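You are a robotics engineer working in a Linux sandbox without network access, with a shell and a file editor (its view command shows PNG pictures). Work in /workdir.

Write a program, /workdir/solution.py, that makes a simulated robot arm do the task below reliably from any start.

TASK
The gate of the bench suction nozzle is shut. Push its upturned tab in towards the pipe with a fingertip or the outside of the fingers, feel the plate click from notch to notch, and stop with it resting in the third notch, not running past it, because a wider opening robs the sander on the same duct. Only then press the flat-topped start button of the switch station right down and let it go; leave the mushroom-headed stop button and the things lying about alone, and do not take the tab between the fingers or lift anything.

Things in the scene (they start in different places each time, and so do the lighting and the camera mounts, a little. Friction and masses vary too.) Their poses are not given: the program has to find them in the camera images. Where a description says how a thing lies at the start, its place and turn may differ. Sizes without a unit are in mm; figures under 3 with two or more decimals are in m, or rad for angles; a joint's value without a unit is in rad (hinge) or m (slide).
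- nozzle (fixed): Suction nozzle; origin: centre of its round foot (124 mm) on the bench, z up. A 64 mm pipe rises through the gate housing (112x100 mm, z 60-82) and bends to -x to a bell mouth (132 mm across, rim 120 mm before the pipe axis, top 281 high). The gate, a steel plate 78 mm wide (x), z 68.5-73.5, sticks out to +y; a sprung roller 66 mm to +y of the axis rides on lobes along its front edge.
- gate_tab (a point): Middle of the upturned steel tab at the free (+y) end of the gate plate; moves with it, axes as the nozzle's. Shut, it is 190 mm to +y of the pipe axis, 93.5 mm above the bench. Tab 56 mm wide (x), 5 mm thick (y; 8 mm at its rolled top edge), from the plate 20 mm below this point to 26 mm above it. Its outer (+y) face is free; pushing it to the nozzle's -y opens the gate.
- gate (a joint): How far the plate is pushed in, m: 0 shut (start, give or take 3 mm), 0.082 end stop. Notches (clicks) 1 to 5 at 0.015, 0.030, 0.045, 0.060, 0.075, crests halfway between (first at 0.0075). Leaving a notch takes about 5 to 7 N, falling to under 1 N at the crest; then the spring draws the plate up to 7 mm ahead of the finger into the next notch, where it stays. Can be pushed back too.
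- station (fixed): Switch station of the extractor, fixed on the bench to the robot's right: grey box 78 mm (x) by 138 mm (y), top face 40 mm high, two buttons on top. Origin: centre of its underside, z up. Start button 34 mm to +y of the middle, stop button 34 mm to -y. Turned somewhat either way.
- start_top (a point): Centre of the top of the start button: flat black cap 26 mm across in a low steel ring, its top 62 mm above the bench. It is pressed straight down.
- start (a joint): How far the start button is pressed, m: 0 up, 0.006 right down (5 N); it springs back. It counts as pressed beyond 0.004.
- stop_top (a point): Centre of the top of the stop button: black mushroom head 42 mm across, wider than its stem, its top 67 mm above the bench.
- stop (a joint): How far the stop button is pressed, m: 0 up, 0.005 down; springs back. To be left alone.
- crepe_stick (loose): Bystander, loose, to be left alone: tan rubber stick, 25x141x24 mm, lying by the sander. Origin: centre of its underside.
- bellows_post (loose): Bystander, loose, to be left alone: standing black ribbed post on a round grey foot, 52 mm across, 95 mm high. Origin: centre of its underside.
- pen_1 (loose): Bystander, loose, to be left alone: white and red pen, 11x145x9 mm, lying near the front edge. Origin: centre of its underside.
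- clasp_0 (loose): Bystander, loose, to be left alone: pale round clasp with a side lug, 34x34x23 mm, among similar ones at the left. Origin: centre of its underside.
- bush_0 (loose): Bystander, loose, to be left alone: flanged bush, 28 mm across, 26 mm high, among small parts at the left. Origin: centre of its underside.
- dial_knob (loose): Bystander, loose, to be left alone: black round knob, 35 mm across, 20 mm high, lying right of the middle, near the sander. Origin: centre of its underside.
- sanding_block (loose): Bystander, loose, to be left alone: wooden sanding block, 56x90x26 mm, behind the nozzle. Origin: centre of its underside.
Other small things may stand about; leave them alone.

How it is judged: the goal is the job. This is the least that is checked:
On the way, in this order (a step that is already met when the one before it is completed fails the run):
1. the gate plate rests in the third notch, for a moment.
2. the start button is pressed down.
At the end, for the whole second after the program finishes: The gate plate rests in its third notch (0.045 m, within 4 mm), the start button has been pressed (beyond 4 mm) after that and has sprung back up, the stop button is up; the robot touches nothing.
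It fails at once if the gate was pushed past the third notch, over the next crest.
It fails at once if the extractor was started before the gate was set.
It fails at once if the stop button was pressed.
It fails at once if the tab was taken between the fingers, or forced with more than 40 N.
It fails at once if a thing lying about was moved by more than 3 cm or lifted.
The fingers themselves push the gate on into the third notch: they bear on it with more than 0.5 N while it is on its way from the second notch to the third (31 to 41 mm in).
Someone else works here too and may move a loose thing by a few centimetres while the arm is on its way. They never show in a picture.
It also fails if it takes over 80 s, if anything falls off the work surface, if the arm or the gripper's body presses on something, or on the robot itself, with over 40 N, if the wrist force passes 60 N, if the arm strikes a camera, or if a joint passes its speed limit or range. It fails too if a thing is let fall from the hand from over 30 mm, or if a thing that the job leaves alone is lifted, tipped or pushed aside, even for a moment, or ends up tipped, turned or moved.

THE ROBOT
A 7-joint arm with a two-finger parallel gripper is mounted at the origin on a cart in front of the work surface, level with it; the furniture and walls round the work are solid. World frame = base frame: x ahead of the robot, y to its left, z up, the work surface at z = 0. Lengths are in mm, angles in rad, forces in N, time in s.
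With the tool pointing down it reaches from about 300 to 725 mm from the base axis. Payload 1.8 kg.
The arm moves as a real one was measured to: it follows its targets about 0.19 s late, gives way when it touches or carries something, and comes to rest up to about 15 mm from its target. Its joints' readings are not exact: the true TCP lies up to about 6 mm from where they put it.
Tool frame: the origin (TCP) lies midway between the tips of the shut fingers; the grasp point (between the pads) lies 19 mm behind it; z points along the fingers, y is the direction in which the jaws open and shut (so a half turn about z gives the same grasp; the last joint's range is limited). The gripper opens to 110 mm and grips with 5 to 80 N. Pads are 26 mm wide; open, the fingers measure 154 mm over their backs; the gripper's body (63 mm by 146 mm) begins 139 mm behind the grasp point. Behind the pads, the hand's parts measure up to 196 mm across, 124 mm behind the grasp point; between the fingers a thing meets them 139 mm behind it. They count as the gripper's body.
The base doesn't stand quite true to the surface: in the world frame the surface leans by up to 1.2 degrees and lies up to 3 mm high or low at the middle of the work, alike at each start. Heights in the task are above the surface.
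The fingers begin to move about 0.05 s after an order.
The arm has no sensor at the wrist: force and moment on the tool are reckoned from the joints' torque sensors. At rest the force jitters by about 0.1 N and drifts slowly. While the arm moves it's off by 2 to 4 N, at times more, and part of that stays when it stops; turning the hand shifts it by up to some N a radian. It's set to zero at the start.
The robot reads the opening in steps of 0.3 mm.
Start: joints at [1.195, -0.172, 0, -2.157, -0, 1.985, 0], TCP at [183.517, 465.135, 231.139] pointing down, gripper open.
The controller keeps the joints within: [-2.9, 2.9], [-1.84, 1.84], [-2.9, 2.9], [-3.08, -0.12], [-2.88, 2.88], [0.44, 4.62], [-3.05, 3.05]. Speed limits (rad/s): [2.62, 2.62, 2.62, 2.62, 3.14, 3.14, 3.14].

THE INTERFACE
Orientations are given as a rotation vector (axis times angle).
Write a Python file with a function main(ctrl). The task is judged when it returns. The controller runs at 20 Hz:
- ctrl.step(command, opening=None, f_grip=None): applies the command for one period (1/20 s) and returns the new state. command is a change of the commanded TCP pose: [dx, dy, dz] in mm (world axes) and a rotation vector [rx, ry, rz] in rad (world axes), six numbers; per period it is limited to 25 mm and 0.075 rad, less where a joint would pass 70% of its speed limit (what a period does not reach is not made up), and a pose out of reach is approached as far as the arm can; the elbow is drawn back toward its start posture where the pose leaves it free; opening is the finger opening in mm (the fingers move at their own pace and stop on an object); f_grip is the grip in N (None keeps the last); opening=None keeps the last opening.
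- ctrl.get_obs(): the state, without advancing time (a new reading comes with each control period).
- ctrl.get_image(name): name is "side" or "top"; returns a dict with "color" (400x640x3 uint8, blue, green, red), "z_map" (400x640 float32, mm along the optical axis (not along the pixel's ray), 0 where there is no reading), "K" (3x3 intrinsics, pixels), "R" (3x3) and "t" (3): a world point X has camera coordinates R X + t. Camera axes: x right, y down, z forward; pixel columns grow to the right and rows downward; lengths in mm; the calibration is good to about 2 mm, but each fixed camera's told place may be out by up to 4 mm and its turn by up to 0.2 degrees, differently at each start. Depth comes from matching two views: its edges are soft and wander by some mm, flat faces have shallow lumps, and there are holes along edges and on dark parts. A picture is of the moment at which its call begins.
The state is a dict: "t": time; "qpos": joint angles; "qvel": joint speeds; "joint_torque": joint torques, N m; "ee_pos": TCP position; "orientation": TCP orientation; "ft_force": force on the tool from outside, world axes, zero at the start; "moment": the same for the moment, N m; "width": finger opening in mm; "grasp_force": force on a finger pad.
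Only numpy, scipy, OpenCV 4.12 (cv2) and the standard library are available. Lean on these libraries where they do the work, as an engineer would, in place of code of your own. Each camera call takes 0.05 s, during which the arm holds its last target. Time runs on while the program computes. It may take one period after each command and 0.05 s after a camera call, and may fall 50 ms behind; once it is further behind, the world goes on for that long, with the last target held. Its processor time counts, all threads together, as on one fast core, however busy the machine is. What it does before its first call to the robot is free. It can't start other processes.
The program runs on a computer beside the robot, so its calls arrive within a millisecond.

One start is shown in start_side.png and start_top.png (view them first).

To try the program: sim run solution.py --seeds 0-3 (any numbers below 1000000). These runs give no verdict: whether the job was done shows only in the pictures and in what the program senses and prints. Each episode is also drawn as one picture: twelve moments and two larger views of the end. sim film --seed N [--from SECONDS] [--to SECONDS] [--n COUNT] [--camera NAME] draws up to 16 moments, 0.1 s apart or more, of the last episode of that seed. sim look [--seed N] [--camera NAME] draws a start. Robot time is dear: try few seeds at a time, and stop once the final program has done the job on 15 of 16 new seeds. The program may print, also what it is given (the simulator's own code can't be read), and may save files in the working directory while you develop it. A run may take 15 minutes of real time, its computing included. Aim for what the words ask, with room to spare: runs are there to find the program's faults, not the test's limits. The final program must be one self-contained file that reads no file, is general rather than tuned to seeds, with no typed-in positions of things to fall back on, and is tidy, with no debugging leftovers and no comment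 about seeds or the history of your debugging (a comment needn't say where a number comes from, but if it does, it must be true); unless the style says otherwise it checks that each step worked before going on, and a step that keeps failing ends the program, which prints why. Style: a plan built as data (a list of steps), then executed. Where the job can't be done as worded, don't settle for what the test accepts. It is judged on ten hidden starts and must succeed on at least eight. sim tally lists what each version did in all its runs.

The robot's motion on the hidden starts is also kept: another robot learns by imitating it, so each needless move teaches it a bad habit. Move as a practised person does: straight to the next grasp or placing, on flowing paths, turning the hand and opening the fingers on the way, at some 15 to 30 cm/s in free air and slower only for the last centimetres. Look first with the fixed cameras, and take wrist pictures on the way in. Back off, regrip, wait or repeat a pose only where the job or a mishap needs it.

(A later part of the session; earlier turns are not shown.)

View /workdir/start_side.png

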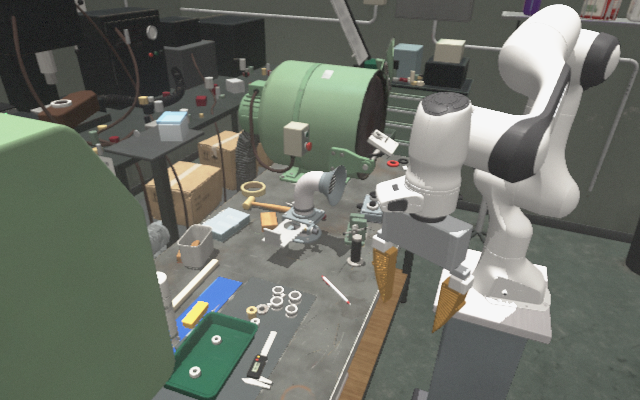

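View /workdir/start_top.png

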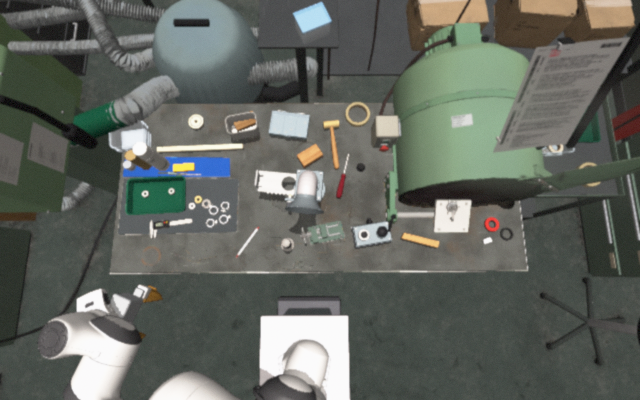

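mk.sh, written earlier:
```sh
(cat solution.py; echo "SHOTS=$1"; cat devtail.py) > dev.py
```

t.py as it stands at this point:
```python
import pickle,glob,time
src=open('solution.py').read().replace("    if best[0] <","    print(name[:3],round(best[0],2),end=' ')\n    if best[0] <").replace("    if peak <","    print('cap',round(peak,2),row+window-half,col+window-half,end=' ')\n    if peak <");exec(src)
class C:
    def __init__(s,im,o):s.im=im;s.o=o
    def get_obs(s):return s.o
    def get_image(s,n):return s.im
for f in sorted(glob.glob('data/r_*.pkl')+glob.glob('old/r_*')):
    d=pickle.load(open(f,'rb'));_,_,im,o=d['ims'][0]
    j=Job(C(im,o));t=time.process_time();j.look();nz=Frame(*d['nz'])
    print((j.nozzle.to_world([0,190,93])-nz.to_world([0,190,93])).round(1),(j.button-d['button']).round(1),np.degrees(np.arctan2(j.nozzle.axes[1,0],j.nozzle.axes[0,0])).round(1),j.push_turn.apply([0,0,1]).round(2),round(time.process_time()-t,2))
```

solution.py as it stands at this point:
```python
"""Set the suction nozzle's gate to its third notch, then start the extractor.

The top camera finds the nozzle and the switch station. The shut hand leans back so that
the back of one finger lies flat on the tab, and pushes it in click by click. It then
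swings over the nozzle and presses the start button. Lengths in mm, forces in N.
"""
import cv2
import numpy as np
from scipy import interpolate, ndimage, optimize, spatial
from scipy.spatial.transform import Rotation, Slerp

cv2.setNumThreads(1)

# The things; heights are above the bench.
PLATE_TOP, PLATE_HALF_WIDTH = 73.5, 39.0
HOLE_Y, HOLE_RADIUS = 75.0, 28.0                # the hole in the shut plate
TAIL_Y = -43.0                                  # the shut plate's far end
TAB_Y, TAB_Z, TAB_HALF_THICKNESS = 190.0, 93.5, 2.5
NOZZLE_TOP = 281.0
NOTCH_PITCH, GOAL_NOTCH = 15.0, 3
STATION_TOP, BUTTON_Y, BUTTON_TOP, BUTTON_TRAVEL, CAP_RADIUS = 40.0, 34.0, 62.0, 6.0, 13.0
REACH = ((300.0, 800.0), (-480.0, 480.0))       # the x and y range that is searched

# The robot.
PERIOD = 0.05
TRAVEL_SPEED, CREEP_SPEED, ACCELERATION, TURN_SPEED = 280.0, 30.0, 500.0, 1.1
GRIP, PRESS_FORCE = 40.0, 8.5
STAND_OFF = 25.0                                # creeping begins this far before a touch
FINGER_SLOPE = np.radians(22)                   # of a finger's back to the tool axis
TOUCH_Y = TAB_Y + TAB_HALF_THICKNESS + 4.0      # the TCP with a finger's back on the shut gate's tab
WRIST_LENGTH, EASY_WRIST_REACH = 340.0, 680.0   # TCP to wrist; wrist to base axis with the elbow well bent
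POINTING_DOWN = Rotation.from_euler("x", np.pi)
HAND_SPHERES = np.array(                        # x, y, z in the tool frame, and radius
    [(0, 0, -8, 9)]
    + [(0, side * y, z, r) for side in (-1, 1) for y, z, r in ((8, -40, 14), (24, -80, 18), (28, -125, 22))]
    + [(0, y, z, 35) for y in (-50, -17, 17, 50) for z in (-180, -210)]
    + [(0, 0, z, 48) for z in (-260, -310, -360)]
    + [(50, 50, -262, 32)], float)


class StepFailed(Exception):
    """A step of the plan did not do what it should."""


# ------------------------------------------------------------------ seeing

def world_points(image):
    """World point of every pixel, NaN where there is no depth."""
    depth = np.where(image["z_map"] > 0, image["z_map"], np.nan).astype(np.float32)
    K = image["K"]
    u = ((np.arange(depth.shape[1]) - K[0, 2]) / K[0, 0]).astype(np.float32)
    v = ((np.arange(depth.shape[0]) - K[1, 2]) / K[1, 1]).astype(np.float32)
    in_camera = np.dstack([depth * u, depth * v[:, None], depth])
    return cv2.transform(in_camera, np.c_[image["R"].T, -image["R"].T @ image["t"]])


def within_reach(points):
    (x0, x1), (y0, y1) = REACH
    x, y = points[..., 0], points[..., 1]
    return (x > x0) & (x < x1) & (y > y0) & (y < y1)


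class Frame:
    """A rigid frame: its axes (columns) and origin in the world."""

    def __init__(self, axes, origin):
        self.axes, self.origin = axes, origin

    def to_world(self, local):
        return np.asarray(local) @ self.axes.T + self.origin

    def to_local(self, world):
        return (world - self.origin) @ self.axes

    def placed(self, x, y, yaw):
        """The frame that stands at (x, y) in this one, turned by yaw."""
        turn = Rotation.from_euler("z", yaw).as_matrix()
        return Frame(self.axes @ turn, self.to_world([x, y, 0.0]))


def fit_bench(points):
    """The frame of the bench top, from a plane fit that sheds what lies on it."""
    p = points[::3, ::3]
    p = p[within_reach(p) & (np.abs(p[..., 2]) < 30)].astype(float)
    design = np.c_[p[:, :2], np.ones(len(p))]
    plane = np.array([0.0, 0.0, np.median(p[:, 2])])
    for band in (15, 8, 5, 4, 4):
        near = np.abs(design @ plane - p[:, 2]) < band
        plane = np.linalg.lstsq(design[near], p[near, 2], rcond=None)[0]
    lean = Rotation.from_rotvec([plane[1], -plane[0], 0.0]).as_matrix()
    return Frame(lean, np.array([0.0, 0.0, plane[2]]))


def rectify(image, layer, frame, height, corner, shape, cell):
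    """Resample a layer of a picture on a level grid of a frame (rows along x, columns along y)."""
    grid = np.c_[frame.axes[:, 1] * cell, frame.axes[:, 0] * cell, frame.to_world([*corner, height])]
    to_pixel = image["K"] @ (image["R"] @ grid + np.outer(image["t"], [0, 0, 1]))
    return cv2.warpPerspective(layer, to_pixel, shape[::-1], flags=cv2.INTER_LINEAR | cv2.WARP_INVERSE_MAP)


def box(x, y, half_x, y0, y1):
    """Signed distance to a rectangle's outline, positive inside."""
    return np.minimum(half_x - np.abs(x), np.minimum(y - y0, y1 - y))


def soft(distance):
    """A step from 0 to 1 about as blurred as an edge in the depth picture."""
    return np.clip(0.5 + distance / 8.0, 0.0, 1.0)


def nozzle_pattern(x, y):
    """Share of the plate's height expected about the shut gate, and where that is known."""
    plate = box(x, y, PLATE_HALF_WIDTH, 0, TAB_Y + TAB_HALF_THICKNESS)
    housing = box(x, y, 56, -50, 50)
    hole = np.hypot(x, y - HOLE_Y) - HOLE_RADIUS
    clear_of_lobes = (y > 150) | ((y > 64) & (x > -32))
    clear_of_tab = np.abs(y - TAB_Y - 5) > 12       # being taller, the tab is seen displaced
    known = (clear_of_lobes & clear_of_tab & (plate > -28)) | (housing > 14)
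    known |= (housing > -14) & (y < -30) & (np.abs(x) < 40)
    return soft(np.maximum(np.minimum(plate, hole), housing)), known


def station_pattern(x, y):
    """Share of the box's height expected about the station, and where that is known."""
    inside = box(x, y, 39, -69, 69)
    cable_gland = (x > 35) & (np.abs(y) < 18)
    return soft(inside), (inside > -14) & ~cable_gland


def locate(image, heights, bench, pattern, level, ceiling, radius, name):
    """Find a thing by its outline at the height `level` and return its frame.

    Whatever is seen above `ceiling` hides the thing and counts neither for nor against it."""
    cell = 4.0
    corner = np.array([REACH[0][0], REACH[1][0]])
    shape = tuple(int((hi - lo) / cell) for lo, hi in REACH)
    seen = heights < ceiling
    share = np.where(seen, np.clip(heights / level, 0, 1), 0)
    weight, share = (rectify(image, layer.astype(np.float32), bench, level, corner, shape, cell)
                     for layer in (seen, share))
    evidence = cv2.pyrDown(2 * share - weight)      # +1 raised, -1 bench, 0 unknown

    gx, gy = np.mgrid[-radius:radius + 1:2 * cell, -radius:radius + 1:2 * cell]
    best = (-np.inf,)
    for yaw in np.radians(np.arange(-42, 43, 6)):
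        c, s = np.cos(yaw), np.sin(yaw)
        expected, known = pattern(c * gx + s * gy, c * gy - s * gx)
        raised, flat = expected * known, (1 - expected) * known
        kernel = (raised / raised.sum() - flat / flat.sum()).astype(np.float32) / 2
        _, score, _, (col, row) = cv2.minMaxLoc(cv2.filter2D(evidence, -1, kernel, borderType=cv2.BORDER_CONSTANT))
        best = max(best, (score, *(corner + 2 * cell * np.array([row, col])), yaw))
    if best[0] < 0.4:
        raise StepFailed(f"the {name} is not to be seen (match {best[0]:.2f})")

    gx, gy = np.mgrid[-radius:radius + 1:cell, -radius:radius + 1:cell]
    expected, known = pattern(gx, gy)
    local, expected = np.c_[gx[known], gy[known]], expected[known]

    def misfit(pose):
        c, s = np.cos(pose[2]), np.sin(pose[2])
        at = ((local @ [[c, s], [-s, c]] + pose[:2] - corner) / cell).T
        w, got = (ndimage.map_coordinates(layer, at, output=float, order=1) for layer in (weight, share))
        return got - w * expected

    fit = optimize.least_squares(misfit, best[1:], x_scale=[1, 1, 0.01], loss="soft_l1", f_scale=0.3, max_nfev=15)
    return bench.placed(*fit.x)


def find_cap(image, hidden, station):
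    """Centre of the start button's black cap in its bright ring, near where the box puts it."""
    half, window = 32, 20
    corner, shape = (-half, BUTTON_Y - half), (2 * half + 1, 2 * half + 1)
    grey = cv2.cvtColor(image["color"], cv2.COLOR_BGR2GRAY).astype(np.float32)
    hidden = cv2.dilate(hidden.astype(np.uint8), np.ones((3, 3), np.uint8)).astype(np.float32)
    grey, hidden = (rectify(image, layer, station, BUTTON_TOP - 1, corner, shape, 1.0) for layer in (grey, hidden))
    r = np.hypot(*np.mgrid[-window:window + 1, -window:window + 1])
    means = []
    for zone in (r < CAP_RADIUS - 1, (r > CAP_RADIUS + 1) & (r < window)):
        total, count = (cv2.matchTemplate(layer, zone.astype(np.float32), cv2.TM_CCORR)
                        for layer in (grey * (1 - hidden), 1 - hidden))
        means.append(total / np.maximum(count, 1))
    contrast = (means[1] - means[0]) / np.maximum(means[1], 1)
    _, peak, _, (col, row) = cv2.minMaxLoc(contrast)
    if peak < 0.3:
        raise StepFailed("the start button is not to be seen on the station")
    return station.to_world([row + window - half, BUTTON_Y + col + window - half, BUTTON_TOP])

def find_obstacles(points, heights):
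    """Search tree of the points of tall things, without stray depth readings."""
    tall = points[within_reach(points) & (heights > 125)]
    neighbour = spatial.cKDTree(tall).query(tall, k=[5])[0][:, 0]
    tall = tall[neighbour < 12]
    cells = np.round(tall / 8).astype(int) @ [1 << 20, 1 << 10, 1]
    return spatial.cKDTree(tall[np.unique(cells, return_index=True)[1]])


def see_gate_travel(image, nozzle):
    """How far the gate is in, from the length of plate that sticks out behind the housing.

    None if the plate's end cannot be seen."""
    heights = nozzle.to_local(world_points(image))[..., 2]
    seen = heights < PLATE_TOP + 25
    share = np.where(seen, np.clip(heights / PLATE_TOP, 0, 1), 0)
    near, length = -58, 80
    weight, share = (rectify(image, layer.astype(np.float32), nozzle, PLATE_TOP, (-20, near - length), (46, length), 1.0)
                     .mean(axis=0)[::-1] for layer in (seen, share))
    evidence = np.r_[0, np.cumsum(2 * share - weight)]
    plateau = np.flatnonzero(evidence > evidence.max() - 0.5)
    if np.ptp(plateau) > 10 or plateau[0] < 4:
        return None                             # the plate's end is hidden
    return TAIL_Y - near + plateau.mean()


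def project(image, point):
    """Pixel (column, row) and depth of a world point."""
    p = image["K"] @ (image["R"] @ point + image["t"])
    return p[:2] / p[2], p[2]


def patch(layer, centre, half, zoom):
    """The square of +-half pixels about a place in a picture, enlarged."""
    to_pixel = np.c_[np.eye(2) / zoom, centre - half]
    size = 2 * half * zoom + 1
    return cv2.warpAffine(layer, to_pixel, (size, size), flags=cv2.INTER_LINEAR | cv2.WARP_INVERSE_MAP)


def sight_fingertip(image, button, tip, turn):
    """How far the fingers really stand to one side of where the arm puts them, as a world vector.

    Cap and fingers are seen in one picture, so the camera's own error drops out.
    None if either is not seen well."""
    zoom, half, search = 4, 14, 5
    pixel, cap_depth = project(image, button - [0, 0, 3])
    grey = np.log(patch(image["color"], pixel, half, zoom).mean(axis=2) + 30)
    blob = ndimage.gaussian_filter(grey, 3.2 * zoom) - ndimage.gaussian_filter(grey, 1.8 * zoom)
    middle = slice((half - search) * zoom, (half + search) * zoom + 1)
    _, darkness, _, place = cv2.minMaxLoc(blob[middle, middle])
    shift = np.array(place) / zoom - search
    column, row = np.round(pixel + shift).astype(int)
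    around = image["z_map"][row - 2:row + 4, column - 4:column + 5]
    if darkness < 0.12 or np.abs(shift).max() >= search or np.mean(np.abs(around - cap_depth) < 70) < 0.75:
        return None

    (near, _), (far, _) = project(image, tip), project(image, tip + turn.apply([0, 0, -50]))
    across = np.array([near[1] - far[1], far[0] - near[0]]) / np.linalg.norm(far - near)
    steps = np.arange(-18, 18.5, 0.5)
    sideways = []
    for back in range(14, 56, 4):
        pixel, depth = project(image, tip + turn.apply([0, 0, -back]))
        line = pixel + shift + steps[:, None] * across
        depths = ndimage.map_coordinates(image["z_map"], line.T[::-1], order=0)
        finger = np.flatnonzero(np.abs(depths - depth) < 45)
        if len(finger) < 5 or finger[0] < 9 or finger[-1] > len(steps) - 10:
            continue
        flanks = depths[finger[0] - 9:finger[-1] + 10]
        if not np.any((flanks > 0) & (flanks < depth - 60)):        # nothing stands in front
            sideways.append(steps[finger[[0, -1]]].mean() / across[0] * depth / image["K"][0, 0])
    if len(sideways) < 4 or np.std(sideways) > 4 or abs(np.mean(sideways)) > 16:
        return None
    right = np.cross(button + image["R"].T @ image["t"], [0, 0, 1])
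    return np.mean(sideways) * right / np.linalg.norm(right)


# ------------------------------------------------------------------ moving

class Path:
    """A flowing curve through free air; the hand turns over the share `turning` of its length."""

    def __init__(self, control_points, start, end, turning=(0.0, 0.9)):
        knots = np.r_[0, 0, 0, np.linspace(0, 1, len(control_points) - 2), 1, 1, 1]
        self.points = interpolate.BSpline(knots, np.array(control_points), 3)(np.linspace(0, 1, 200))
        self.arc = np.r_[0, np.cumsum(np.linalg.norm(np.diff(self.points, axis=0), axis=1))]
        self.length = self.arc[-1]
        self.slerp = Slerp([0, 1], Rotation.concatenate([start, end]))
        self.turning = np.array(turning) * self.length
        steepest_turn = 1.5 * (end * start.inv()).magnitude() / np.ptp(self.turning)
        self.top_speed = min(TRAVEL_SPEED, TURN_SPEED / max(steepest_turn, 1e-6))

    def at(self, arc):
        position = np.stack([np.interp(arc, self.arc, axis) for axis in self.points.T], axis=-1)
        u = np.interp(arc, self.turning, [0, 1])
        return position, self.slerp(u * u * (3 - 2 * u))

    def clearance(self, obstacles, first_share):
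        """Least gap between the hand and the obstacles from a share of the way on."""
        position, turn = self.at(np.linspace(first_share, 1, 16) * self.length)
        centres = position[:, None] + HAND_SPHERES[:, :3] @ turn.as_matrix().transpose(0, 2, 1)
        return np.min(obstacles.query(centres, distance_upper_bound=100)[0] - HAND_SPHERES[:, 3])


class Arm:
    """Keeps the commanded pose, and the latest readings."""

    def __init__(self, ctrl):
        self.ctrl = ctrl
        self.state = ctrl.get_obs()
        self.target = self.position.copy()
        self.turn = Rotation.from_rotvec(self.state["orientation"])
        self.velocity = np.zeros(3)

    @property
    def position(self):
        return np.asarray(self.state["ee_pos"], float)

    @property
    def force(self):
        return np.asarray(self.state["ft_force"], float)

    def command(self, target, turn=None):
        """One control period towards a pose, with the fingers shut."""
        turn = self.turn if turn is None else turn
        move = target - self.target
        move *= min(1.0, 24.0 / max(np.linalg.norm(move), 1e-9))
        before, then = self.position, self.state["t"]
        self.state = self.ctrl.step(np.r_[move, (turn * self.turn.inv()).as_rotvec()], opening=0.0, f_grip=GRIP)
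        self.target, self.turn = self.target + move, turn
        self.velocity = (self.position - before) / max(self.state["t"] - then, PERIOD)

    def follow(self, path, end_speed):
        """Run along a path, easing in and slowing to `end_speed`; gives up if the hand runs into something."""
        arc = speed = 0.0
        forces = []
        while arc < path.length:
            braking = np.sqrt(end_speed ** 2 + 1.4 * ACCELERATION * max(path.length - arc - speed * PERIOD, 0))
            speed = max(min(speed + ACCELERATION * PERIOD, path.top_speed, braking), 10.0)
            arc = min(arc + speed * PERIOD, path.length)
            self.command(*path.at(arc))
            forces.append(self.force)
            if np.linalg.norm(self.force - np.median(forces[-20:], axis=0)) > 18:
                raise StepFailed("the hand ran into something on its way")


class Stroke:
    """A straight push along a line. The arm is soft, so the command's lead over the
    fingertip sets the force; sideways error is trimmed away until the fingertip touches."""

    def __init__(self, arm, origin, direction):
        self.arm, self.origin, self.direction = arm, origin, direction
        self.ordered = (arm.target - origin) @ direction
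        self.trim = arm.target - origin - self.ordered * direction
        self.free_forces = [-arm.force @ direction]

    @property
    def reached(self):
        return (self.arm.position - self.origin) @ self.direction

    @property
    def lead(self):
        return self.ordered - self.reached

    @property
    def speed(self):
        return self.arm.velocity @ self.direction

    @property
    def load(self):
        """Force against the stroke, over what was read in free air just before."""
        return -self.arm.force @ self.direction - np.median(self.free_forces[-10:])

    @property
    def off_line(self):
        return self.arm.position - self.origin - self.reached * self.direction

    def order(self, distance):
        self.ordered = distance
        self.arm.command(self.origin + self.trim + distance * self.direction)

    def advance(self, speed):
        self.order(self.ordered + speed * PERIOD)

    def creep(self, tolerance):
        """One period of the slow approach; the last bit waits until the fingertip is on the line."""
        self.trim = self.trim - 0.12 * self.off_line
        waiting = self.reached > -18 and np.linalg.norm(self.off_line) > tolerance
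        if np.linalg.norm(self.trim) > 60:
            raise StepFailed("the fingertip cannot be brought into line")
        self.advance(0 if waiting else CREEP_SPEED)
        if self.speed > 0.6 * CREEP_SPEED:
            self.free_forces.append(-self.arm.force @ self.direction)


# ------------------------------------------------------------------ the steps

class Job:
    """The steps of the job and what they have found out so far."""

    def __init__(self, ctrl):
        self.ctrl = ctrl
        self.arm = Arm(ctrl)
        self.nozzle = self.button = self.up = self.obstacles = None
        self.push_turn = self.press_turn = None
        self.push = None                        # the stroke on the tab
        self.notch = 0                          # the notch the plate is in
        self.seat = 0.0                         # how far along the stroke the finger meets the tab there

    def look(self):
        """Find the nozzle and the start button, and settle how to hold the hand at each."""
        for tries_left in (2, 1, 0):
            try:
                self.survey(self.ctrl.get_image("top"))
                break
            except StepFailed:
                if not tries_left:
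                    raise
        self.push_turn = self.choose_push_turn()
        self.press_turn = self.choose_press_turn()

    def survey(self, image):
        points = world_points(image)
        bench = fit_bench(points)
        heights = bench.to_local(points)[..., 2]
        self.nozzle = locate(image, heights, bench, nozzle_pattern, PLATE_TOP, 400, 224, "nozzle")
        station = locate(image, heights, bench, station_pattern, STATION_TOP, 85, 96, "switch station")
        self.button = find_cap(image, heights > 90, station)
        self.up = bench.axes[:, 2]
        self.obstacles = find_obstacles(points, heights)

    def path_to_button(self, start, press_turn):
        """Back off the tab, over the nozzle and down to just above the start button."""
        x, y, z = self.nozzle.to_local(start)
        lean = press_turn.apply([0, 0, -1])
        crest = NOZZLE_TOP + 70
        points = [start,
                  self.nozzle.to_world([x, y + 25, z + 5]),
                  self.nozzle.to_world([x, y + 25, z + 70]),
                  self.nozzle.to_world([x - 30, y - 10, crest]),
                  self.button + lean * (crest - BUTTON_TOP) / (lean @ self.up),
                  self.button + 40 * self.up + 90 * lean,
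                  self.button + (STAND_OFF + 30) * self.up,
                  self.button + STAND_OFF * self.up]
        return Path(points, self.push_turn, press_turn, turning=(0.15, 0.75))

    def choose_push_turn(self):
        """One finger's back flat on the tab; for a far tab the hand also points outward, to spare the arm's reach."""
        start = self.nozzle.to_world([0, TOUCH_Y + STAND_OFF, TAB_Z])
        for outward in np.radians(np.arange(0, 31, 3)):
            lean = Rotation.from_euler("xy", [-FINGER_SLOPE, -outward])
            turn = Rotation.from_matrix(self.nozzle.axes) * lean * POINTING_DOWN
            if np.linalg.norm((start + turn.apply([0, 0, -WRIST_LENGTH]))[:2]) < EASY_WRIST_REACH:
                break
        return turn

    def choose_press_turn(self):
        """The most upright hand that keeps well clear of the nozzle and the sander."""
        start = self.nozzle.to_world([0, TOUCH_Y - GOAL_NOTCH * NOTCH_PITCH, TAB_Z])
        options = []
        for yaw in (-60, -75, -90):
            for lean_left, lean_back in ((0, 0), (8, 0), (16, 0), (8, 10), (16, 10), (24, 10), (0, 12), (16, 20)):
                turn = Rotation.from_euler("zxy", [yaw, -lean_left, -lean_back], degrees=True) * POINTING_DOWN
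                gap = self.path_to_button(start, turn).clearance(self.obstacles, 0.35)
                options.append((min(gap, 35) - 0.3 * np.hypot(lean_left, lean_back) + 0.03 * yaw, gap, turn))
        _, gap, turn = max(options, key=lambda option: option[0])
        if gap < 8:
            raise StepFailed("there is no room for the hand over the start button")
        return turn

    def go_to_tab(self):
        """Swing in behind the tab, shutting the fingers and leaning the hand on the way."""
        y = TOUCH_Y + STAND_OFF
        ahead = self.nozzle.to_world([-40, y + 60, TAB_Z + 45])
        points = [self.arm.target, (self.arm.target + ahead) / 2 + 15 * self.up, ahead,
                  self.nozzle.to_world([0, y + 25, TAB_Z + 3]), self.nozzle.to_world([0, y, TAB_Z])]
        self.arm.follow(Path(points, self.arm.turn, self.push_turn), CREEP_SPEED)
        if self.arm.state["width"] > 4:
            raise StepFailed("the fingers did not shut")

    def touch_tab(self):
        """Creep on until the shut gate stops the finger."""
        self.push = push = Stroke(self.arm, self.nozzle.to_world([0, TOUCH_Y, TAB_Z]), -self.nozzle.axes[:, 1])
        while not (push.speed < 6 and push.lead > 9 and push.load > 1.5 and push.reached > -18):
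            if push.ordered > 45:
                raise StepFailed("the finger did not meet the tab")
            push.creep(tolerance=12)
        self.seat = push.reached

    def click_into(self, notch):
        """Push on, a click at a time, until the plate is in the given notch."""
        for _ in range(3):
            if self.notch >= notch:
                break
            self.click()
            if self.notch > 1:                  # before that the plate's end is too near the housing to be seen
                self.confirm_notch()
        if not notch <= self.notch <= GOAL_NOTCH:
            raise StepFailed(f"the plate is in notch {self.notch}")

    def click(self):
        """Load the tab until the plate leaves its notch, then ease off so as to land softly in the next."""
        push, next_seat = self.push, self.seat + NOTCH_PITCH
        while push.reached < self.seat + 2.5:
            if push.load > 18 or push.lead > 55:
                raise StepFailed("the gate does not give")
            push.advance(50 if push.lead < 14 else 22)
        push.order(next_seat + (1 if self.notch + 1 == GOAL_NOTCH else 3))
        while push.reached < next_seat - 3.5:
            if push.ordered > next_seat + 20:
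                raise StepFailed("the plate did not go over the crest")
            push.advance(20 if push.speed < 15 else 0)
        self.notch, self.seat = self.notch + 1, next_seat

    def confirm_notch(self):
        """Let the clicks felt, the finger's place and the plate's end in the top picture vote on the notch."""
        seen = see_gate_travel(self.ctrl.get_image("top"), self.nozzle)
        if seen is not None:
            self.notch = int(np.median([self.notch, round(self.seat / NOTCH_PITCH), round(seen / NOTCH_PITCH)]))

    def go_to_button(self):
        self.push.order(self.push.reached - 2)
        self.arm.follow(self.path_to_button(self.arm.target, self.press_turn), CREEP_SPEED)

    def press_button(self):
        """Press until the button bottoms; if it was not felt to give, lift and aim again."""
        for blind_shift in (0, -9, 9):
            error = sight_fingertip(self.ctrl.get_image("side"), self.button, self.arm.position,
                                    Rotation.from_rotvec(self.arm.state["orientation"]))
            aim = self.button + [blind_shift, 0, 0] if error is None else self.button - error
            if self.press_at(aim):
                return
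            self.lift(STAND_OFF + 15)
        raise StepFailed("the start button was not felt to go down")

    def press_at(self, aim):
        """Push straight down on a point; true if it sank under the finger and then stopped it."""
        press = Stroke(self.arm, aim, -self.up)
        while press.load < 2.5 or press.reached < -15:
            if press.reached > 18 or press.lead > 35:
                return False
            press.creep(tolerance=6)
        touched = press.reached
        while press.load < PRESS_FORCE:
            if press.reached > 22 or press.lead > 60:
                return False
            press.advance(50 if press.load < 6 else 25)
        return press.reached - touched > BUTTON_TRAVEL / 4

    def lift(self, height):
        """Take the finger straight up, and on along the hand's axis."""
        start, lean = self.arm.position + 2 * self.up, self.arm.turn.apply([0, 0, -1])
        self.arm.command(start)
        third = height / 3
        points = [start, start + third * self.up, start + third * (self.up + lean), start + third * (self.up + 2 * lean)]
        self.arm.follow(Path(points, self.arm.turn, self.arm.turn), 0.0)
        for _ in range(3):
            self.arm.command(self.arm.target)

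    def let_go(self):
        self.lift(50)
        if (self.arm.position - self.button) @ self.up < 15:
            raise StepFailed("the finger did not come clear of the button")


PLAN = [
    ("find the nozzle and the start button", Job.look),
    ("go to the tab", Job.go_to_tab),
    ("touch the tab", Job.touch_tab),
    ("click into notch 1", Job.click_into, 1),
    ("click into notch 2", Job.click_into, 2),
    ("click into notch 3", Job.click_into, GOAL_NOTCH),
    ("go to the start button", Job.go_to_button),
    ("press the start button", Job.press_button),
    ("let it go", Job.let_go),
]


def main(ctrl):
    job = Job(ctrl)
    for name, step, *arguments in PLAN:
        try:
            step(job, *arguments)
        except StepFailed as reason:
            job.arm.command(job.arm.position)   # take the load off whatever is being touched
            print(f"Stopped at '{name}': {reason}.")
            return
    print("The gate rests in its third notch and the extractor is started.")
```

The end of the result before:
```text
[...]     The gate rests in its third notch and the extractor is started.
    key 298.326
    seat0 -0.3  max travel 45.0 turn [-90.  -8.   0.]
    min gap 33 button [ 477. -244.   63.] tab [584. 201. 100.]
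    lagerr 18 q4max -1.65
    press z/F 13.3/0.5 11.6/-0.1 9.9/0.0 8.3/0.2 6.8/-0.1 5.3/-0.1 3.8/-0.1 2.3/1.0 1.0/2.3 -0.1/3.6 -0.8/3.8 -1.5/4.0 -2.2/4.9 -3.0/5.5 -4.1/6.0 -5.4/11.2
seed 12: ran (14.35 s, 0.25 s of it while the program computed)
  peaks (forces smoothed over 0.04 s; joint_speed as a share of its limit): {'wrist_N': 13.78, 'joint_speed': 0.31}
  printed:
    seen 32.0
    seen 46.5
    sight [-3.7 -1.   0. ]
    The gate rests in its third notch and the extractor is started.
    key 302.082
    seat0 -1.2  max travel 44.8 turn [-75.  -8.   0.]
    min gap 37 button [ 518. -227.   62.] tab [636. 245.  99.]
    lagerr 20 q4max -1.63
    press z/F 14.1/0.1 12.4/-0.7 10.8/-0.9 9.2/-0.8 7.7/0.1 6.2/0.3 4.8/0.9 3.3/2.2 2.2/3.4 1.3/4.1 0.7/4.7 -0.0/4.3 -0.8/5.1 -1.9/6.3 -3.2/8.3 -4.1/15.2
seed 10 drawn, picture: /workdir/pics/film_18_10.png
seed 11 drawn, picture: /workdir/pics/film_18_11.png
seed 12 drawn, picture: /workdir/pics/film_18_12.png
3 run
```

```bash
cd /workdir; cat > t4.py <<'E'
import pickle,glob,time
src=open('solution.py').read().replace("        _, score, _, (col","        ALL.append(cv2.filter2D(evidence, -1, kernel, borderType=cv2.BORDER_CONSTANT))\n        _, score, _, (col").replace("    if best[0] <","    rep(name)\n    if best[0] <");exec(src)
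ALL=[]
def rep(n):
    m=np.max(ALL,0);ALL.clear();r,c=np.unravel_index(m.argmax(),m.shape);b=m.max();m[max(r-9,0):r+10,max(c-12,0):c+13]=-1;r,c=np.unravel_index(m.argmax(),m.shape);print(n,'%.2f next %.2f'%(b,m.max()),(300+8*int(r),8*int(c)-480),end=' | ')
class C:
    def __init__(s,im,o):s.im=im;s.o=o
    def get_obs(s):return s.o
    def get_image(s,n):return s.im
for f in sorted(glob.glob('data/r_*.pkl')+glob.glob('old/r_*')):
    d=pickle.load(open(f,'rb'));_,_,im,o=d['ims'][0]
    j=Job(C(im,o));j.look();print()
E
OMP_NUM_THREADS=1 python3 t4.py; sed -n 1,250p solution.py
```

```bash
cd /workdir; sim film --seed 10 --from 6.5 --to 12.5 --n 12 --camera side
```

```text
nozzle 0.80 next 0.46 (716, -432) | switch station 0.62 next 0.52 (596, 168) | 
nozzle 0.80 next 0.50 (572, 80) | switch station 0.58 next 0.52 (644, 216) | 
nozzle 0.80 next 0.45 (620, -352) | switch station 0.52 next 0.52 (668, 200) | 
nozzle 0.79 next 0.46 (716, -424) | switch station 0.57 next 0.53 (660, 128) | 
nozzle 0.78 next 0.50 (612, -336) | switch station 0.64 next 0.54 (636, 152) | 
nozzle 0.77 next 0.50 (500, 96) | switch station 0.62 next 0.52 (556, 240) | 
nozzle 0.79 next 0.46 (724, -432) | switch station 0.68 next 0.52 (628, 176) | 
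nozzle 0.80 next 0.45 (620, -352) | switch station 0.52 next 0.52 (668, 200) | 
nozzle 0.78 next 0.49 (604, -336) | switch station 0.61 next 0.53 (628, 144) | 
nozzle 0.81 next 0.45 (716, -424) | switch station 0.67 next 0.54 (612, 128) | 
nozzle 0.80 next 0.49 (540, 16) | switch station 0.69 next 0.55 (612, 152) | 
nozzle 0.78 next 0.49 (508, 136) | switch station 0.62 next 0.54 (580, 272) | 
nozzle 0.80 next 0.50 (612, -344) | switch station 0.58 next 0.52 (612, 152) | 
"""Set the suction nozzle's gate to its third notch, then start the extractor.

The top camera finds the nozzle and the switch station. The shut hand leans back so that
the back of one finger lies flat on the tab, and pushes it in click by click. It then
swings over the nozzle and presses the start button. Lengths in mm, forces in N.
"""
import cv2
import numpy as np
from scipy import interpolate, ndimage, optimize, spatial
from scipy.spatial.transform import Rotation, Slerp

cv2.setNumThreads(1)

# The things; heights are above the bench.
PLATE_TOP, PLATE_HALF_WIDTH = 73.5, 39.0
HOLE_Y, HOLE_RADIUS = 75.0, 28.0                # the hole in the shut plate
TAIL_Y = -43.0                                  # the shut plate's far end
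TAB_Y, TAB_Z, TAB_HALF_THICKNESS = 190.0, 93.5, 2.5
NOZZLE_TOP = 281.0
NOTCH_PITCH, GOAL_NOTCH = 15.0, 3
STATION_TOP, BUTTON_Y, BUTTON_TOP, BUTTON_TRAVEL, CAP_RADIUS = 40.0, 34.0, 62.0, 6.0, 13.0
REACH = ((300.0, 800.0), (-480.0, 480.0))       # the x and y range that is searched

# The robot.
PERIOD = 0.05
TRAVEL_SPEED, CREEP_SPEED, ACCELERATION, TURN_SPEED = 280.0, 30.0, 500.0, 1.1
GRIP, PRESS_FORCE = 40.0, 8.5
STAND_OFF = 25.0                                # creeping begins this far before a touch
FINGER_SLOPE = np.radians(22)                   # of a finger's back to the tool axis
TOUCH_Y = TAB_Y + TAB_HALF_THICKNESS + 4.0      # the TCP with a finger's back on the shut gate's tab
WRIST_LENGTH, EASY_WRIST_REACH = 340.0, 680.0   # TCP to wrist; wrist to base axis with the elbow well bent
POINTING_DOWN = Rotation.from_euler("x", np.pi)
HAND_SPHERES = np.array(                        # x, y, z in the tool frame, and radius
    [(0, 0, -8, 9)]
    + [(0, side * y, z, r) for side in (-1, 1) for y, z, r in ((8, -40, 14), (24, -80, 18), (28, -125, 22))]
    + [(0, y, z, 35) for y in (-50, -17, 17, 50) for z in (-180, -210)]
    + [(0, 0, z, 48) for z in (-260, -310, -360)]
    + [(50, 50, -262, 32)], float)


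class StepFailed(Exception):
    """A step of the plan did not do what it should."""


# ------------------------------------------------------------------ seeing

def world_points(image):
    """World point of every pixel, NaN where there is no depth."""
    depth = np.where(image["z_map"] > 0, image["z_map"], np.nan).astype(np.float32)
    K = image["K"]
    u = ((np.arange(depth.shape[1]) - K[0, 2]) / K[0, 0]).astype(np.float32)
    v = ((np.arange(depth.shape[0]) - K[1, 2]) / K[1, 1]).astype(np.float32)
    in_camera = np.dstack([depth * u, depth * v[:, None], depth])
    return cv2.transform(in_camera, np.c_[image["R"].T, -image["R"].T @ image["t"]])


def within_reach(points):
    (x0, x1), (y0, y1) = REACH
    x, y = points[..., 0], points[..., 1]
    return (x > x0) & (x < x1) & (y > y0) & (y < y1)


class Frame:
    """A rigid frame: its axes (columns) and origin in the world."""

    def __init__(self, axes, origin):
        self.axes, self.origin = axes, origin

    def to_world(self, local):
        return np.asarray(local) @ self.axes.T + self.origin

    def to_local(self, world):
        return (world - self.origin) @ self.axes

    def placed(self, x, y, yaw):
        """The frame that stands at (x, y) in this one, turned by yaw."""
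        turn = Rotation.from_euler("z", yaw).as_matrix()
        return Frame(self.axes @ turn, self.to_world([x, y, 0.0]))


def fit_bench(points):
    """The frame of the bench top, from a plane fit that sheds what lies on it."""
    p = points[::3, ::3]
    p = p[within_reach(p) & (np.abs(p[..., 2]) < 30)].astype(float)
    design = np.c_[p[:, :2], np.ones(len(p))]
    plane = np.array([0.0, 0.0, np.median(p[:, 2])])
    for band in (15, 8, 5, 4, 4):
        near = np.abs(design @ plane - p[:, 2]) < band
        plane = np.linalg.lstsq(design[near], p[near, 2], rcond=None)[0]
    lean = Rotation.from_rotvec([plane[1], -plane[0], 0.0]).as_matrix()
    return Frame(lean, np.array([0.0, 0.0, plane[2]]))


def rectify(image, layer, frame, height, corner, shape, cell):
    """Resample a layer of a picture on a level grid of a frame (rows along x, columns along y)."""
    grid = np.c_[frame.axes[:, 1] * cell, frame.axes[:, 0] * cell, frame.to_world([*corner, height])]
    to_pixel = image["K"] @ (image["R"] @ grid + np.outer(image["t"], [0, 0, 1]))
    return cv2.warpPerspective(layer, to_pixel, shape[::-1], flags=cv2.INTER_LINEAR | cv2.WARP_INVERSE_MAP)


def box(x, y, half_x, y0, y1):
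    """Signed distance to a rectangle's outline, positive inside."""
    return np.minimum(half_x - np.abs(x), np.minimum(y - y0, y1 - y))


def soft(distance):
    """A step from 0 to 1 about as blurred as an edge in the depth picture."""
    return np.clip(0.5 + distance / 8.0, 0.0, 1.0)


def nozzle_pattern(x, y):
    """Share of the plate's height expected about the shut gate, and where that is known."""
    plate = box(x, y, PLATE_HALF_WIDTH, 0, TAB_Y + TAB_HALF_THICKNESS)
    housing = box(x, y, 56, -50, 50)
    hole = np.hypot(x, y - HOLE_Y) - HOLE_RADIUS
    clear_of_lobes = (y > 150) | ((y > 64) & (x > -32))
    clear_of_tab = np.abs(y - TAB_Y - 5) > 12       # being taller, the tab is seen displaced
    known = (clear_of_lobes & clear_of_tab & (plate > -28)) | (housing > 14)
    known |= (housing > -14) & (y < -30) & (np.abs(x) < 40)
    return soft(np.maximum(np.minimum(plate, hole), housing)), known


def station_pattern(x, y):
    """Share of the box's height expected about the station, and where that is known."""
    inside = box(x, y, 39, -69, 69)
    cable_gland = (x > 35) & (np.abs(y) < 18)
    return soft(inside), (inside > -14) & ~cable_gland


def locate(image, heights, bench, pattern, level, ceiling, radius, name):
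    """Find a thing by its outline at the height `level` and return its frame.

    Whatever is seen above `ceiling` hides the thing and counts neither for nor against it."""
    cell = 4.0
    corner = np.array([REACH[0][0], REACH[1][0]])
    shape = tuple(int((hi - lo) / cell) for lo, hi in REACH)
    seen = heights < ceiling
    share = np.where(seen, np.clip(heights / level, 0, 1), 0)
    weight, share = (rectify(image, layer.astype(np.float32), bench, level, corner, shape, cell)
                     for layer in (seen, share))
    evidence = cv2.pyrDown(2 * share - weight)      # +1 raised, -1 bench, 0 unknown

    gx, gy = np.mgrid[-radius:radius + 1:2 * cell, -radius:radius + 1:2 * cell]
    best = (-np.inf,)
    for yaw in np.radians(np.arange(-42, 43, 6)):
        c, s = np.cos(yaw), np.sin(yaw)
        expected, known = pattern(c * gx + s * gy, c * gy - s * gx)
        raised, flat = expected * known, (1 - expected) * known
        kernel = (raised / raised.sum() - flat / flat.sum()).astype(np.float32) / 2
        _, score, _, (col, row) = cv2.minMaxLoc(cv2.filter2D(evidence, -1, kernel, borderType=cv2.BORDER_CONSTANT))
        best = max(best, (score, *(corner + 2 * cell * np.array([row, col])), yaw))
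    if best[0] < 0.4:
        raise StepFailed(f"the {name} is not to be seen (match {best[0]:.2f})")

    gx, gy = np.mgrid[-radius:radius + 1:cell, -radius:radius + 1:cell]
    expected, known = pattern(gx, gy)
    local, expected = np.c_[gx[known], gy[known]], expected[known]

    def misfit(pose):
        c, s = np.cos(pose[2]), np.sin(pose[2])
        at = ((local @ [[c, s], [-s, c]] + pose[:2] - corner) / cell).T
        w, got = (ndimage.map_coordinates(layer, at, output=float, order=1) for layer in (weight, share))
        return got - w * expected

    fit = optimize.least_squares(misfit, best[1:], x_scale=[1, 1, 0.01], loss="soft_l1", f_scale=0.3, max_nfev=15)
    return bench.placed(*fit.x)


def find_cap(image, hidden, station):
    """Centre of the start button's black cap in its bright ring, near where the box puts it."""
    half, window = 32, 20
    corner, shape = (-half, BUTTON_Y - half), (2 * half + 1, 2 * half + 1)
    grey = cv2.cvtColor(image["color"], cv2.COLOR_BGR2GRAY).astype(np.float32)
    hidden = cv2.dilate(hidden.astype(np.uint8), np.ones((3, 3), np.uint8)).astype(np.float32)
    grey, hidden = (rectify(image, layer, station, BUTTON_TOP - 1, corner, shape, 1.0) for layer in (grey, hidden))
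    r = np.hypot(*np.mgrid[-window:window + 1, -window:window + 1])
    means = []
    for zone in (r < CAP_RADIUS - 1, (r > CAP_RADIUS + 1) & (r < window)):
        total, count = (cv2.matchTemplate(layer, zone.astype(np.float32), cv2.TM_CCORR)
                        for layer in (grey * (1 - hidden), 1 - hidden))
        means.append(total / np.maximum(count, 1))
    contrast = (means[1] - means[0]) / np.maximum(means[1], 1)
    _, peak, _, (col, row) = cv2.minMaxLoc(contrast)
    if peak < 0.3:
        raise StepFailed("the start button is not to be seen on the station")
    return station.to_world([row + window - half, BUTTON_Y + col + window - half, BUTTON_TOP])

def find_obstacles(points, heights):
    """Search tree of the points of tall things, without stray depth readings."""
    tall = points[within_reach(points) & (heights > 125)]
    neighbour = spatial.cKDTree(tall).query(tall, k=[5])[0][:, 0]
    tall = tall[neighbour < 12]
    cells = np.round(tall / 8).astype(int) @ [1 << 20, 1 << 10, 1]
    return spatial.cKDTree(tall[np.unique(cells, return_index=True)[1]])


def see_gate_travel(image, nozzle):
    """How far the gate is in, from the length of plate that sticks out behind the housing.

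    None if the plate's end cannot be seen."""
    heights = nozzle.to_local(world_points(image))[..., 2]
    seen = heights < PLATE_TOP + 25
    share = np.where(seen, np.clip(heights / PLATE_TOP, 0, 1), 0)
    near, length = -58, 80
    weight, share = (rectify(image, layer.astype(np.float32), nozzle, PLATE_TOP, (-20, near - length), (46, length), 1.0)
                     .mean(axis=0)[::-1] for layer in (seen, share))
    evidence = np.r_[0, np.cumsum(2 * share - weight)]
    plateau = np.flatnonzero(evidence > evidence.max() - 0.5)
    if np.ptp(plateau) > 10 or plateau[0] < 4:
        return None                             # the plate's end is hidden
    return TAIL_Y - near + plateau.mean()


def project(image, point):
    """Pixel (column, row) and depth of a world point."""
    p = image["K"] @ (image["R"] @ point + image["t"])
    return p[:2] / p[2], p[2]


def patch(layer, centre, half, zoom):
    """The square of +-half pixels about a place in a picture, enlarged."""
    to_pixel = np.c_[np.eye(2) / zoom, centre - half]
    size = 2 * half * zoom + 1
    return cv2.warpAffine(layer, to_pixel, (size, size), flags=cv2.INTER_LINEAR | cv2.WARP_INVERSE_MAP)


def sight_fingertip(image, button, tip, turn):
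    """How far the fingers really stand to one side of where the arm puts them, as a world vector.

    Cap and fingers are seen in one picture, so the camera's own error drops out.
    None if either is not seen well."""
    zoom, half, search = 4, 14, 5
    pixel, cap_depth = project(image, button - [0, 0, 3])
    grey = np.log(patch(image["color"], pixel, half, zoom).mean(axis=2) + 30)
    blob = ndimage.gaussian_filter(grey, 3.2 * zoom) - ndimage.gaussian_filter(grey, 1.8 * zoom)
    middle = slice((half - search) * zoom, (half + search) * zoom + 1)
    _, darkness, _, place = cv2.minMaxLoc(blob[middle, middle])
    shift = np.array(place) / zoom - search
    column, row = np.round(pixel + shift).astype(int)
    around = image["z_map"][row - 2:row + 4, column - 4:column + 5]
    if darkness < 0.12 or np.abs(shift).max() >= search or np.mean(np.abs(around - cap_depth) < 70) < 0.75:
        return None

    (near, _), (far, _) = project(image, tip), project(image, tip + turn.apply([0, 0, -50]))
    across = np.array([near[1] - far[1], far[0] - near[0]]) / np.linalg.norm(far - near)
    steps = np.arange(-18, 18.5, 0.5)
    sideways = []
    for back in range(14, 56, 4):
        pixel, depth = project(image, tip + turn.apply([0, 0, -back]))
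        line = pixel + shift + steps[:, None] * across
```

```text
picture: /workdir/pics/part_0_10.png
```

```bash
cd /workdir; python3 - <<'E'
s=open('solution.py').read()
def rep(a,b):
    global s
    assert s.count(a)==1,a
    s=s.replace(a,b)
rep('''        station = locate(image, heights, bench, station_pattern, STATION_TOP, 85, 96, "switch station")
''','''        x, y, _ = np.moveaxis(self.nozzle.to_local(points), -1, 0)
        without_nozzle = np.where(box(x, y, 85, -75, TAB_Y + 25) > 0, 0, heights)   # its plate looks like the box
        station = locate(image, without_nozzle, bench, station_pattern, STATION_TOP, 85, 96, "switch station")
''')
rep('''BUTTON_TOP])

def find_obs''','''BUTTON_TOP])


def find_obs''')
rep("BUTTON_TRAVEL / 4","BUTTON_TRAVEL / 3")
rep("best[0] < 0.4","best[0] < 0.35")
rep('''    weight, share = (rectify(image, layer.astype(np.float32), nozzle, PLATE_TOP, (-20, near - length), (46, length), 1.0)
                     .mean(axis=0)[::-1] for layer in (seen, share))
''','''    strip = (-20, near - length), (46, length)
    weight, share = (rectify(image, layer.astype(np.float32), nozzle, PLATE_TOP, *strip, 1.0).mean(axis=0)[::-1]
                     for layer in (seen, share))
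''')
rep('''        points = [start, start + third * self.up, start + third * (self.up + lean), start + third * (self.up + 2 * lean)]
''','''        points = [start] + [start + third * (self.up + k * lean) for k in range(3)]
''')
open('solution.py','w').write(s)
E
OMP_NUM_THREADS=1 python3 t4.py; awk 'length>120' solution.py
```

View /workdir/pics/part_0_10.png

```text
nozzle 0.80 next 0.46 (716, -432) | switch station 0.62 next 0.42 (444, -56) | 
nozzle 0.80 next 0.50 (572, 80) | switch station 0.58 next 0.43 (444, -56) | 
nozzle 0.80 next 0.45 (620, -352) | switch station 0.52 next 0.43 (452, -56) | 
nozzle 0.79 next 0.46 (716, -424) | switch station 0.57 next 0.41 (452, -56) | 
nozzle 0.78 next 0.50 (612, -336) | switch station 0.64 next 0.41 (452, -48) | 
nozzle 0.77 next 0.50 (500, 96) | switch station 0.62 next 0.42 (444, -56) | 
nozzle 0.79 next 0.46 (724, -432) | switch station 0.68 next 0.42 (444, -56) | 
nozzle 0.80 next 0.45 (620, -352) | switch station 0.52 next 0.43 (452, -56) | 
nozzle 0.78 next 0.49 (604, -336) | switch station 0.61 next 0.40 (452, -48) | 
nozzle 0.81 next 0.45 (716, -424) | switch station 0.67 next 0.41 (444, -48) | 
nozzle 0.80 next 0.49 (540, 16) | switch station 0.69 next 0.42 (444, -56) | 
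nozzle 0.78 next 0.49 (508, 136) | switch station 0.62 next 0.40 (444, -56) | 
nozzle 0.80 next 0.50 (612, -344) | switch station 0.58 next 0.42 (452, -56) |
```

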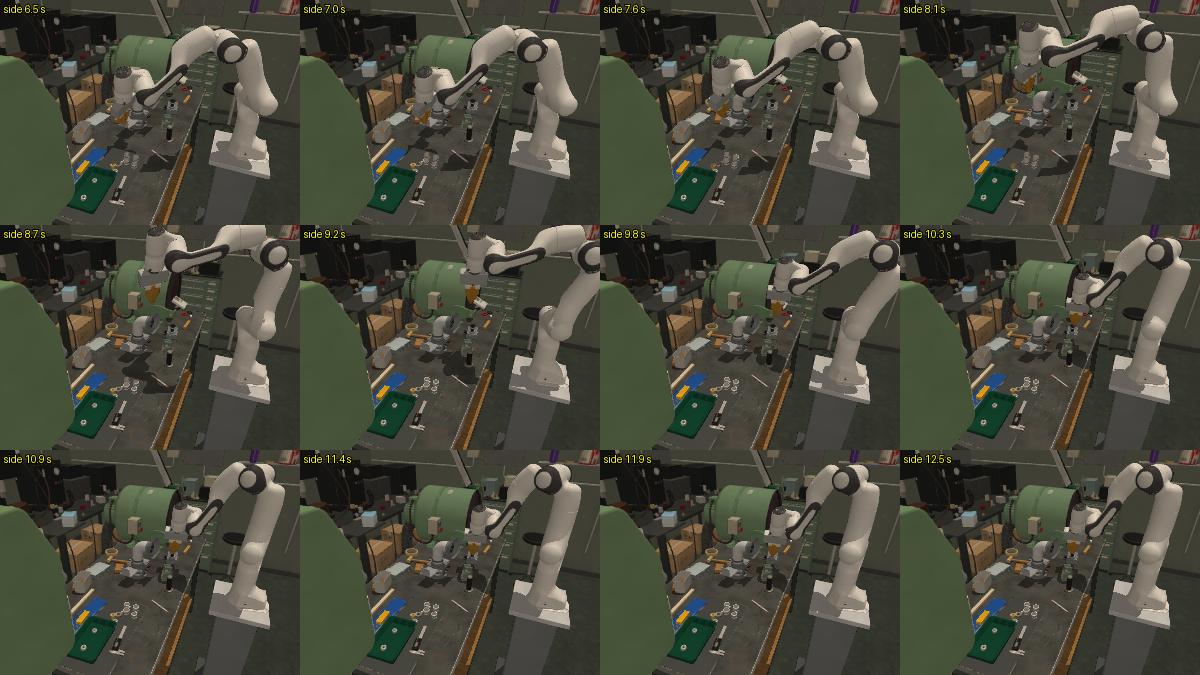

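```bash
cd /workdir; python3 - <<'E'
s=open('solution.py').read()
def rep(a,b):
    global s
    assert s.count(a)==1,a
    s=s.replace(a,b)
a=s.index("        x, y, _ = np.moveaxis");b=s.index("        self.up = bench")
s=s[:a]+"        self.button = find_start_button(image, points, heights, bench, self.nozzle)\n"+s[b:]
rep('''    if peak < 0.3:
        raise StepFailed("the start button is not to be seen on the station")
''','''    if peak < 0.35:
        return None
''')
rep('''near where the box puts it."""''','''near where the box puts it; None if absent."""''')
rep('''def find_obstacles(''','''def find_start_button(image, points, heights, bench, nozzle):
    """The start button's top, on the best box-like outline that has such a cap and is not the nozzle."""
    def flattened(heights, frame, *extent):
        x, y, _ = np.moveaxis(frame.to_local(points), -1, 0)
        return np.where(box(x, y, *extent) > 0, 0, heights)

    remaining = flattened(heights, nozzle, 85, -75, TAB_Y + 25)
    for _ in range(3):
        station = locate(image, remaining, bench, station_pattern, STATION_TOP, 85, 96, "switch station")
        button = find_cap(image, heights > 90, station)
        if button is not None:
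            return button
        remaining = flattened(remaining, station, 45, -75, 75)
    raise StepFailed("the start button is not to be seen")


def find_obstacles(''')
open('solution.py','w').write(s)
E
cat > t5.py <<'E'
import pickle,glob,time
src=open('solution.py').read().replace("    if peak <","    print('cap',round(peak,2),station.origin.round(),end=' ')\n    if peak <").replace("        if button is not None:","        if _==1:");exec(src)
for f in sorted(glob.glob('data/r_*.pkl')+glob.glob('old/r_*')):
    d=pickle.load(open(f,'rb'));_,_,im,o=d['ims'][0];P=world_points(im);b=fit_bench(P)
    try:find_start_button(im,P,b.to_local(P)[...,2],b,Frame(*d['nz']))
    except StepFailed as e:print(e)
    print()
E
python3 t5.py; awk 'length>120' solution.py; rm -f old/*; mv data/r_* old/; sh mk.sh 1; sim run dev.py --seeds 100-107 | grep -v drawn
```

```text
cap 0.62 [ 468. -275.    1.] cap 0.12 [444. -60.   4.] 
cap 0.53 [ 509. -259.   -1.] cap 0.07 [450. -56.   2.] 
cap 0.54 [ 516. -298.    0.] cap 0.08 [450. -60.   3.] 
cap 0.53 [ 479. -297.    0.] cap 0.07 [450. -56.   4.] 
cap 0.56 [ 524. -232.   -1.] cap 0.07 [456. -56.   1.] 
cap 0.51 [ 490. -255.   -0.] cap 0.05 [450. -57.   3.] 
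cap 0.5 [ 433. -301.   -1.] cap 0.08 [450. -57.   3.] 
cap 0.54 [ 516. -298.    0.] cap 0.08 [450. -60.   3.] 
cap 0.58 [ 496. -260.    6.] cap 0.05 [456. -54.   9.] 
cap 0.59 [ 442. -230.    2.] cap 0.16 [451. -48.   5.] 
cap 0.48 [ 444. -306.   -0.] cap 0.07 [450. -62.   2.] 
cap 0.57 [ 496. -241.   -4.] cap 0.07 [447. -57.  -2.] 
cap 0.53 [ 522. -251.    2.] cap 0.08 [451. -58.   5.] 
seed 100: ran (13.81 s, 0.36 s of it while the program computed)
  peaks (forces smoothed over 0.04 s; joint_speed as a share of its limit): {'wrist_N': 13.85, 'joint_speed': 0.35}
  printed:
    seen 32.5
    seen 47.0
    sight [-8.2 -1.9  0. ]
    The gate rests in its third notch and the extractor is started.
    key 288.763
    seat0 -5.9  max travel 44.3 turn [-60. -16. -20.]
    min gap 36 button [ 451. -276.   65.] tab [562. 176. 100.]
    lagerr 19 q4max -1.78
    press z/F 12.9/1.6 11.2/0.8 9.5/0.5 7.8/0.1 6.2/-0.2 4.6/0.3 3.4/1.7 2.4/2.2 1.5/3.2 0.7/3.8 0.0/3.9 -0.6/4.3 -1.4/4.5 -2.3/4.3 -3.4/7.5 -4.0/11.7
seed 101: ran (13.77 s, 0.32 s of it while the program computed)
  peaks (forces smoothed over 0.04 s; joint_speed as a share of its limit): {'wrist_N': 14.86, 'joint_speed': 0.27}
  printed:
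    seen 30.5
    seen 47.5
    sight [-3.7 -0.8  0. ]
    The gate rests in its third notch and the extractor is started.
    key 301.526
    seat0 -0.6  max travel 44.3 turn [-60. -24. -10.]
    min gap 39 button [ 472. -256.   64.] tab [583. 200. 100.]
    lagerr 18 q4max -1.66
    press z/F 11.1/1.7 9.4/0.5 7.8/-0.4 6.3/-0.2 4.8/1.3 3.7/2.0 2.8/2.7 2.0/3.3 1.4/3.3 0.7/3.7 0.0/4.0 -0.7/4.5 -1.4/5.0 -2.3/4.8 -3.0/8.6 -3.2/10.7
seed 102: ran (14.86 s, 0.26 s of it while the program computed)
  peaks (forces smoothed over 0.04 s; joint_speed as a share of its limit): {'wrist_N': 13.91, 'joint_speed': 0.34}
  printed:
    seen 32.0
    seen 45.5
    sight [-0.7 -0.2  0. ]
    The gate rests in its third notch and the extractor is started.
    key 325.622
    seat0 -0.9  max travel 44.2 turn [-75. -16. -20.]
    min gap 35 button [ 473. -259.   66.] tab [642. 185. 103.]
    lagerr 23 q4max -1.68
    press z/F 9.0/-0.1 7.4/0.8 5.9/1.4 4.4/1.0 2.9/0.7 1.5/1.3 0.5/1.2 -0.4/2.2 -1.3/2.6 -2.1/3.1 -2.8/3.3 -3.5/3.8 -4.2/4.5 -5.0/4.6 -5.8/6.1 -6.3/9.9
seed 103: ran (14.37 s, 0.37 s of it while the program computed)
  peaks (forces smoothed over 0.04 s; joint_speed as a share of its limit): {'wrist_N': 12.78, 'joint_speed': 0.26}
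  printed:
    seen 30.5
    seen 46.0
    sight [ 0.6  0.2 -0. ]
    The gate rests in its third notch and the extractor is started.
    key 306.737
    seat0 6.5  max travel 44.4 turn [-60.   0.   0.]
    min gap 33 button [ 540. -201.   61.] tab [616. 220.  98.]
    lagerr 20 q4max -1.60
    press z/F 12.4/-0.1 10.8/-0.1 9.3/0.3 7.7/0.9 6.2/0.8 4.8/0.6 3.4/1.9 2.3/1.9 1.6/2.6 1.0/2.7 0.5/2.8 -0.0/3.2 -0.6/4.0 -1.4/4.6 -2.3/5.5 -3.2/10.6
seed 104: ran (14.86 s, 0.41 s of it while the program computed)
  peaks (forces smoothed over 0.04 s; joint_speed as a share of its limit): {'wrist_N': 13.72, 'joint_speed': 0.26}
  printed:
    seen 32.5
    seen 44.5
    sight None
    The gate rests in its third notch and the extractor is started.
    key 295.885
    seat0 -2.9  max travel 44.5 turn [-90.   0.   0.]
    min gap 33 button [ 474. -216.   62.] tab [578. 185.  98.]
    lagerr 19 q4max -1.63
    press z/F 12.3/-0.8 10.7/-0.5 9.2/-0.7 7.6/0.3 6.2/0.5 4.7/0.3 3.2/0.4 1.9/1.5 0.8/1.9 0.1/2.3 -0.5/2.8 -1.1/2.6 -1.7/3.2 -2.5/3.8 -3.5/4.7 -4.5/12.9
seed 105: ran (14.98 s, 0.33 s of it while the program computed)
  peaks (forces smoothed over 0.04 s; joint_speed as a share of its limit): {'wrist_N': 14.28, 'joint_speed': 0.32}
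  printed:
    seen 30.5
    seen 47.5
    sight [ 1.1  0.3 -0. ]
    The gate rests in its third notch and the extractor is started.
    key 306.010
    seat0 2.5  max travel 43.8 turn [-90. -16.  -0.]
    min gap 33 button [ 488. -246.   64.] tab [678. 158. 101.]
    lagerr 19 q4max -1.66
    press z/F 10.6/1.2 9.0/-0.9 7.5/-0.5 6.0/-0.2 4.4/-0.2 2.9/-0.3 1.4/0.3 0.2/1.5 -0.8/1.9 -1.6/2.6 -2.3/3.6 -2.9/3.6 -3.7/3.8 -4.7/5.0 -6.0/5.7 -6.8/13.2
seed 106: ran (13.82 s, 0.28 s of it while the program computed)
  peaks (forces smoothed over 0.04 s; joint_speed as a share of its limit): {'wrist_N': 14.37, 'joint_speed': 0.26}
  printed:
    seen 31.0
    seen 45.0
    sight [-8.2 -2.2  0. ]
    The gate rests in its third notch and the extractor is started.
    key 286.825
    seat0 -3.6  max travel 44.5 turn [-60.  -8.   0.]
    min gap 30 button [ 515. -233.   65.] tab [625. 182. 101.]
    lagerr 21 q4max -1.58
    press z/F 9.9/0.8 8.4/1.5 6.9/1.1 5.4/0.8 4.0/0.3 2.5/0.4 1.1/2.1 -0.3/2.6 -1.3/3.0 -2.0/4.0 -2.6/4.8 -3.2/5.2 -3.9/5.4 -4.8/6.2 -6.0/8.6 -6.6/14.8
seed 107: ran (17.05 s, 0.3 s of it while the program computed)
  peaks (forces smoothed over 0.04 s; joint_speed as a share of its limit): {'wrist_N': 11.82, 'joint_speed': 0.27}
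  printed:
    seen 31.5
    seen 47.5
    sight [-7.2 -1.6  0. ]
    sight [-4.5 -1.   0. ]
    The gate rests in its third notch and the extractor is started.
    key 297.320
    seat0 -4.2  max travel 45.0 turn [-75. -24. -10.]
    min gap 15 button [ 460. -293.   62.] tab [575. 170.  98.]
    lagerr 17 q4max -1.75
    press z/F 9.5/1.1 9.4/0.4 9.3/0.5 9.1/-0.0 8.5/0.5 7.5/0.9 6.4/1.8 5.3/2.7 4.3/3.1 3.4/3.7 2.5/4.5 1.8/4.5 1.1/5.0 0.3/5.1 -0.6/8.9 -0.9/10.9
8 run
```

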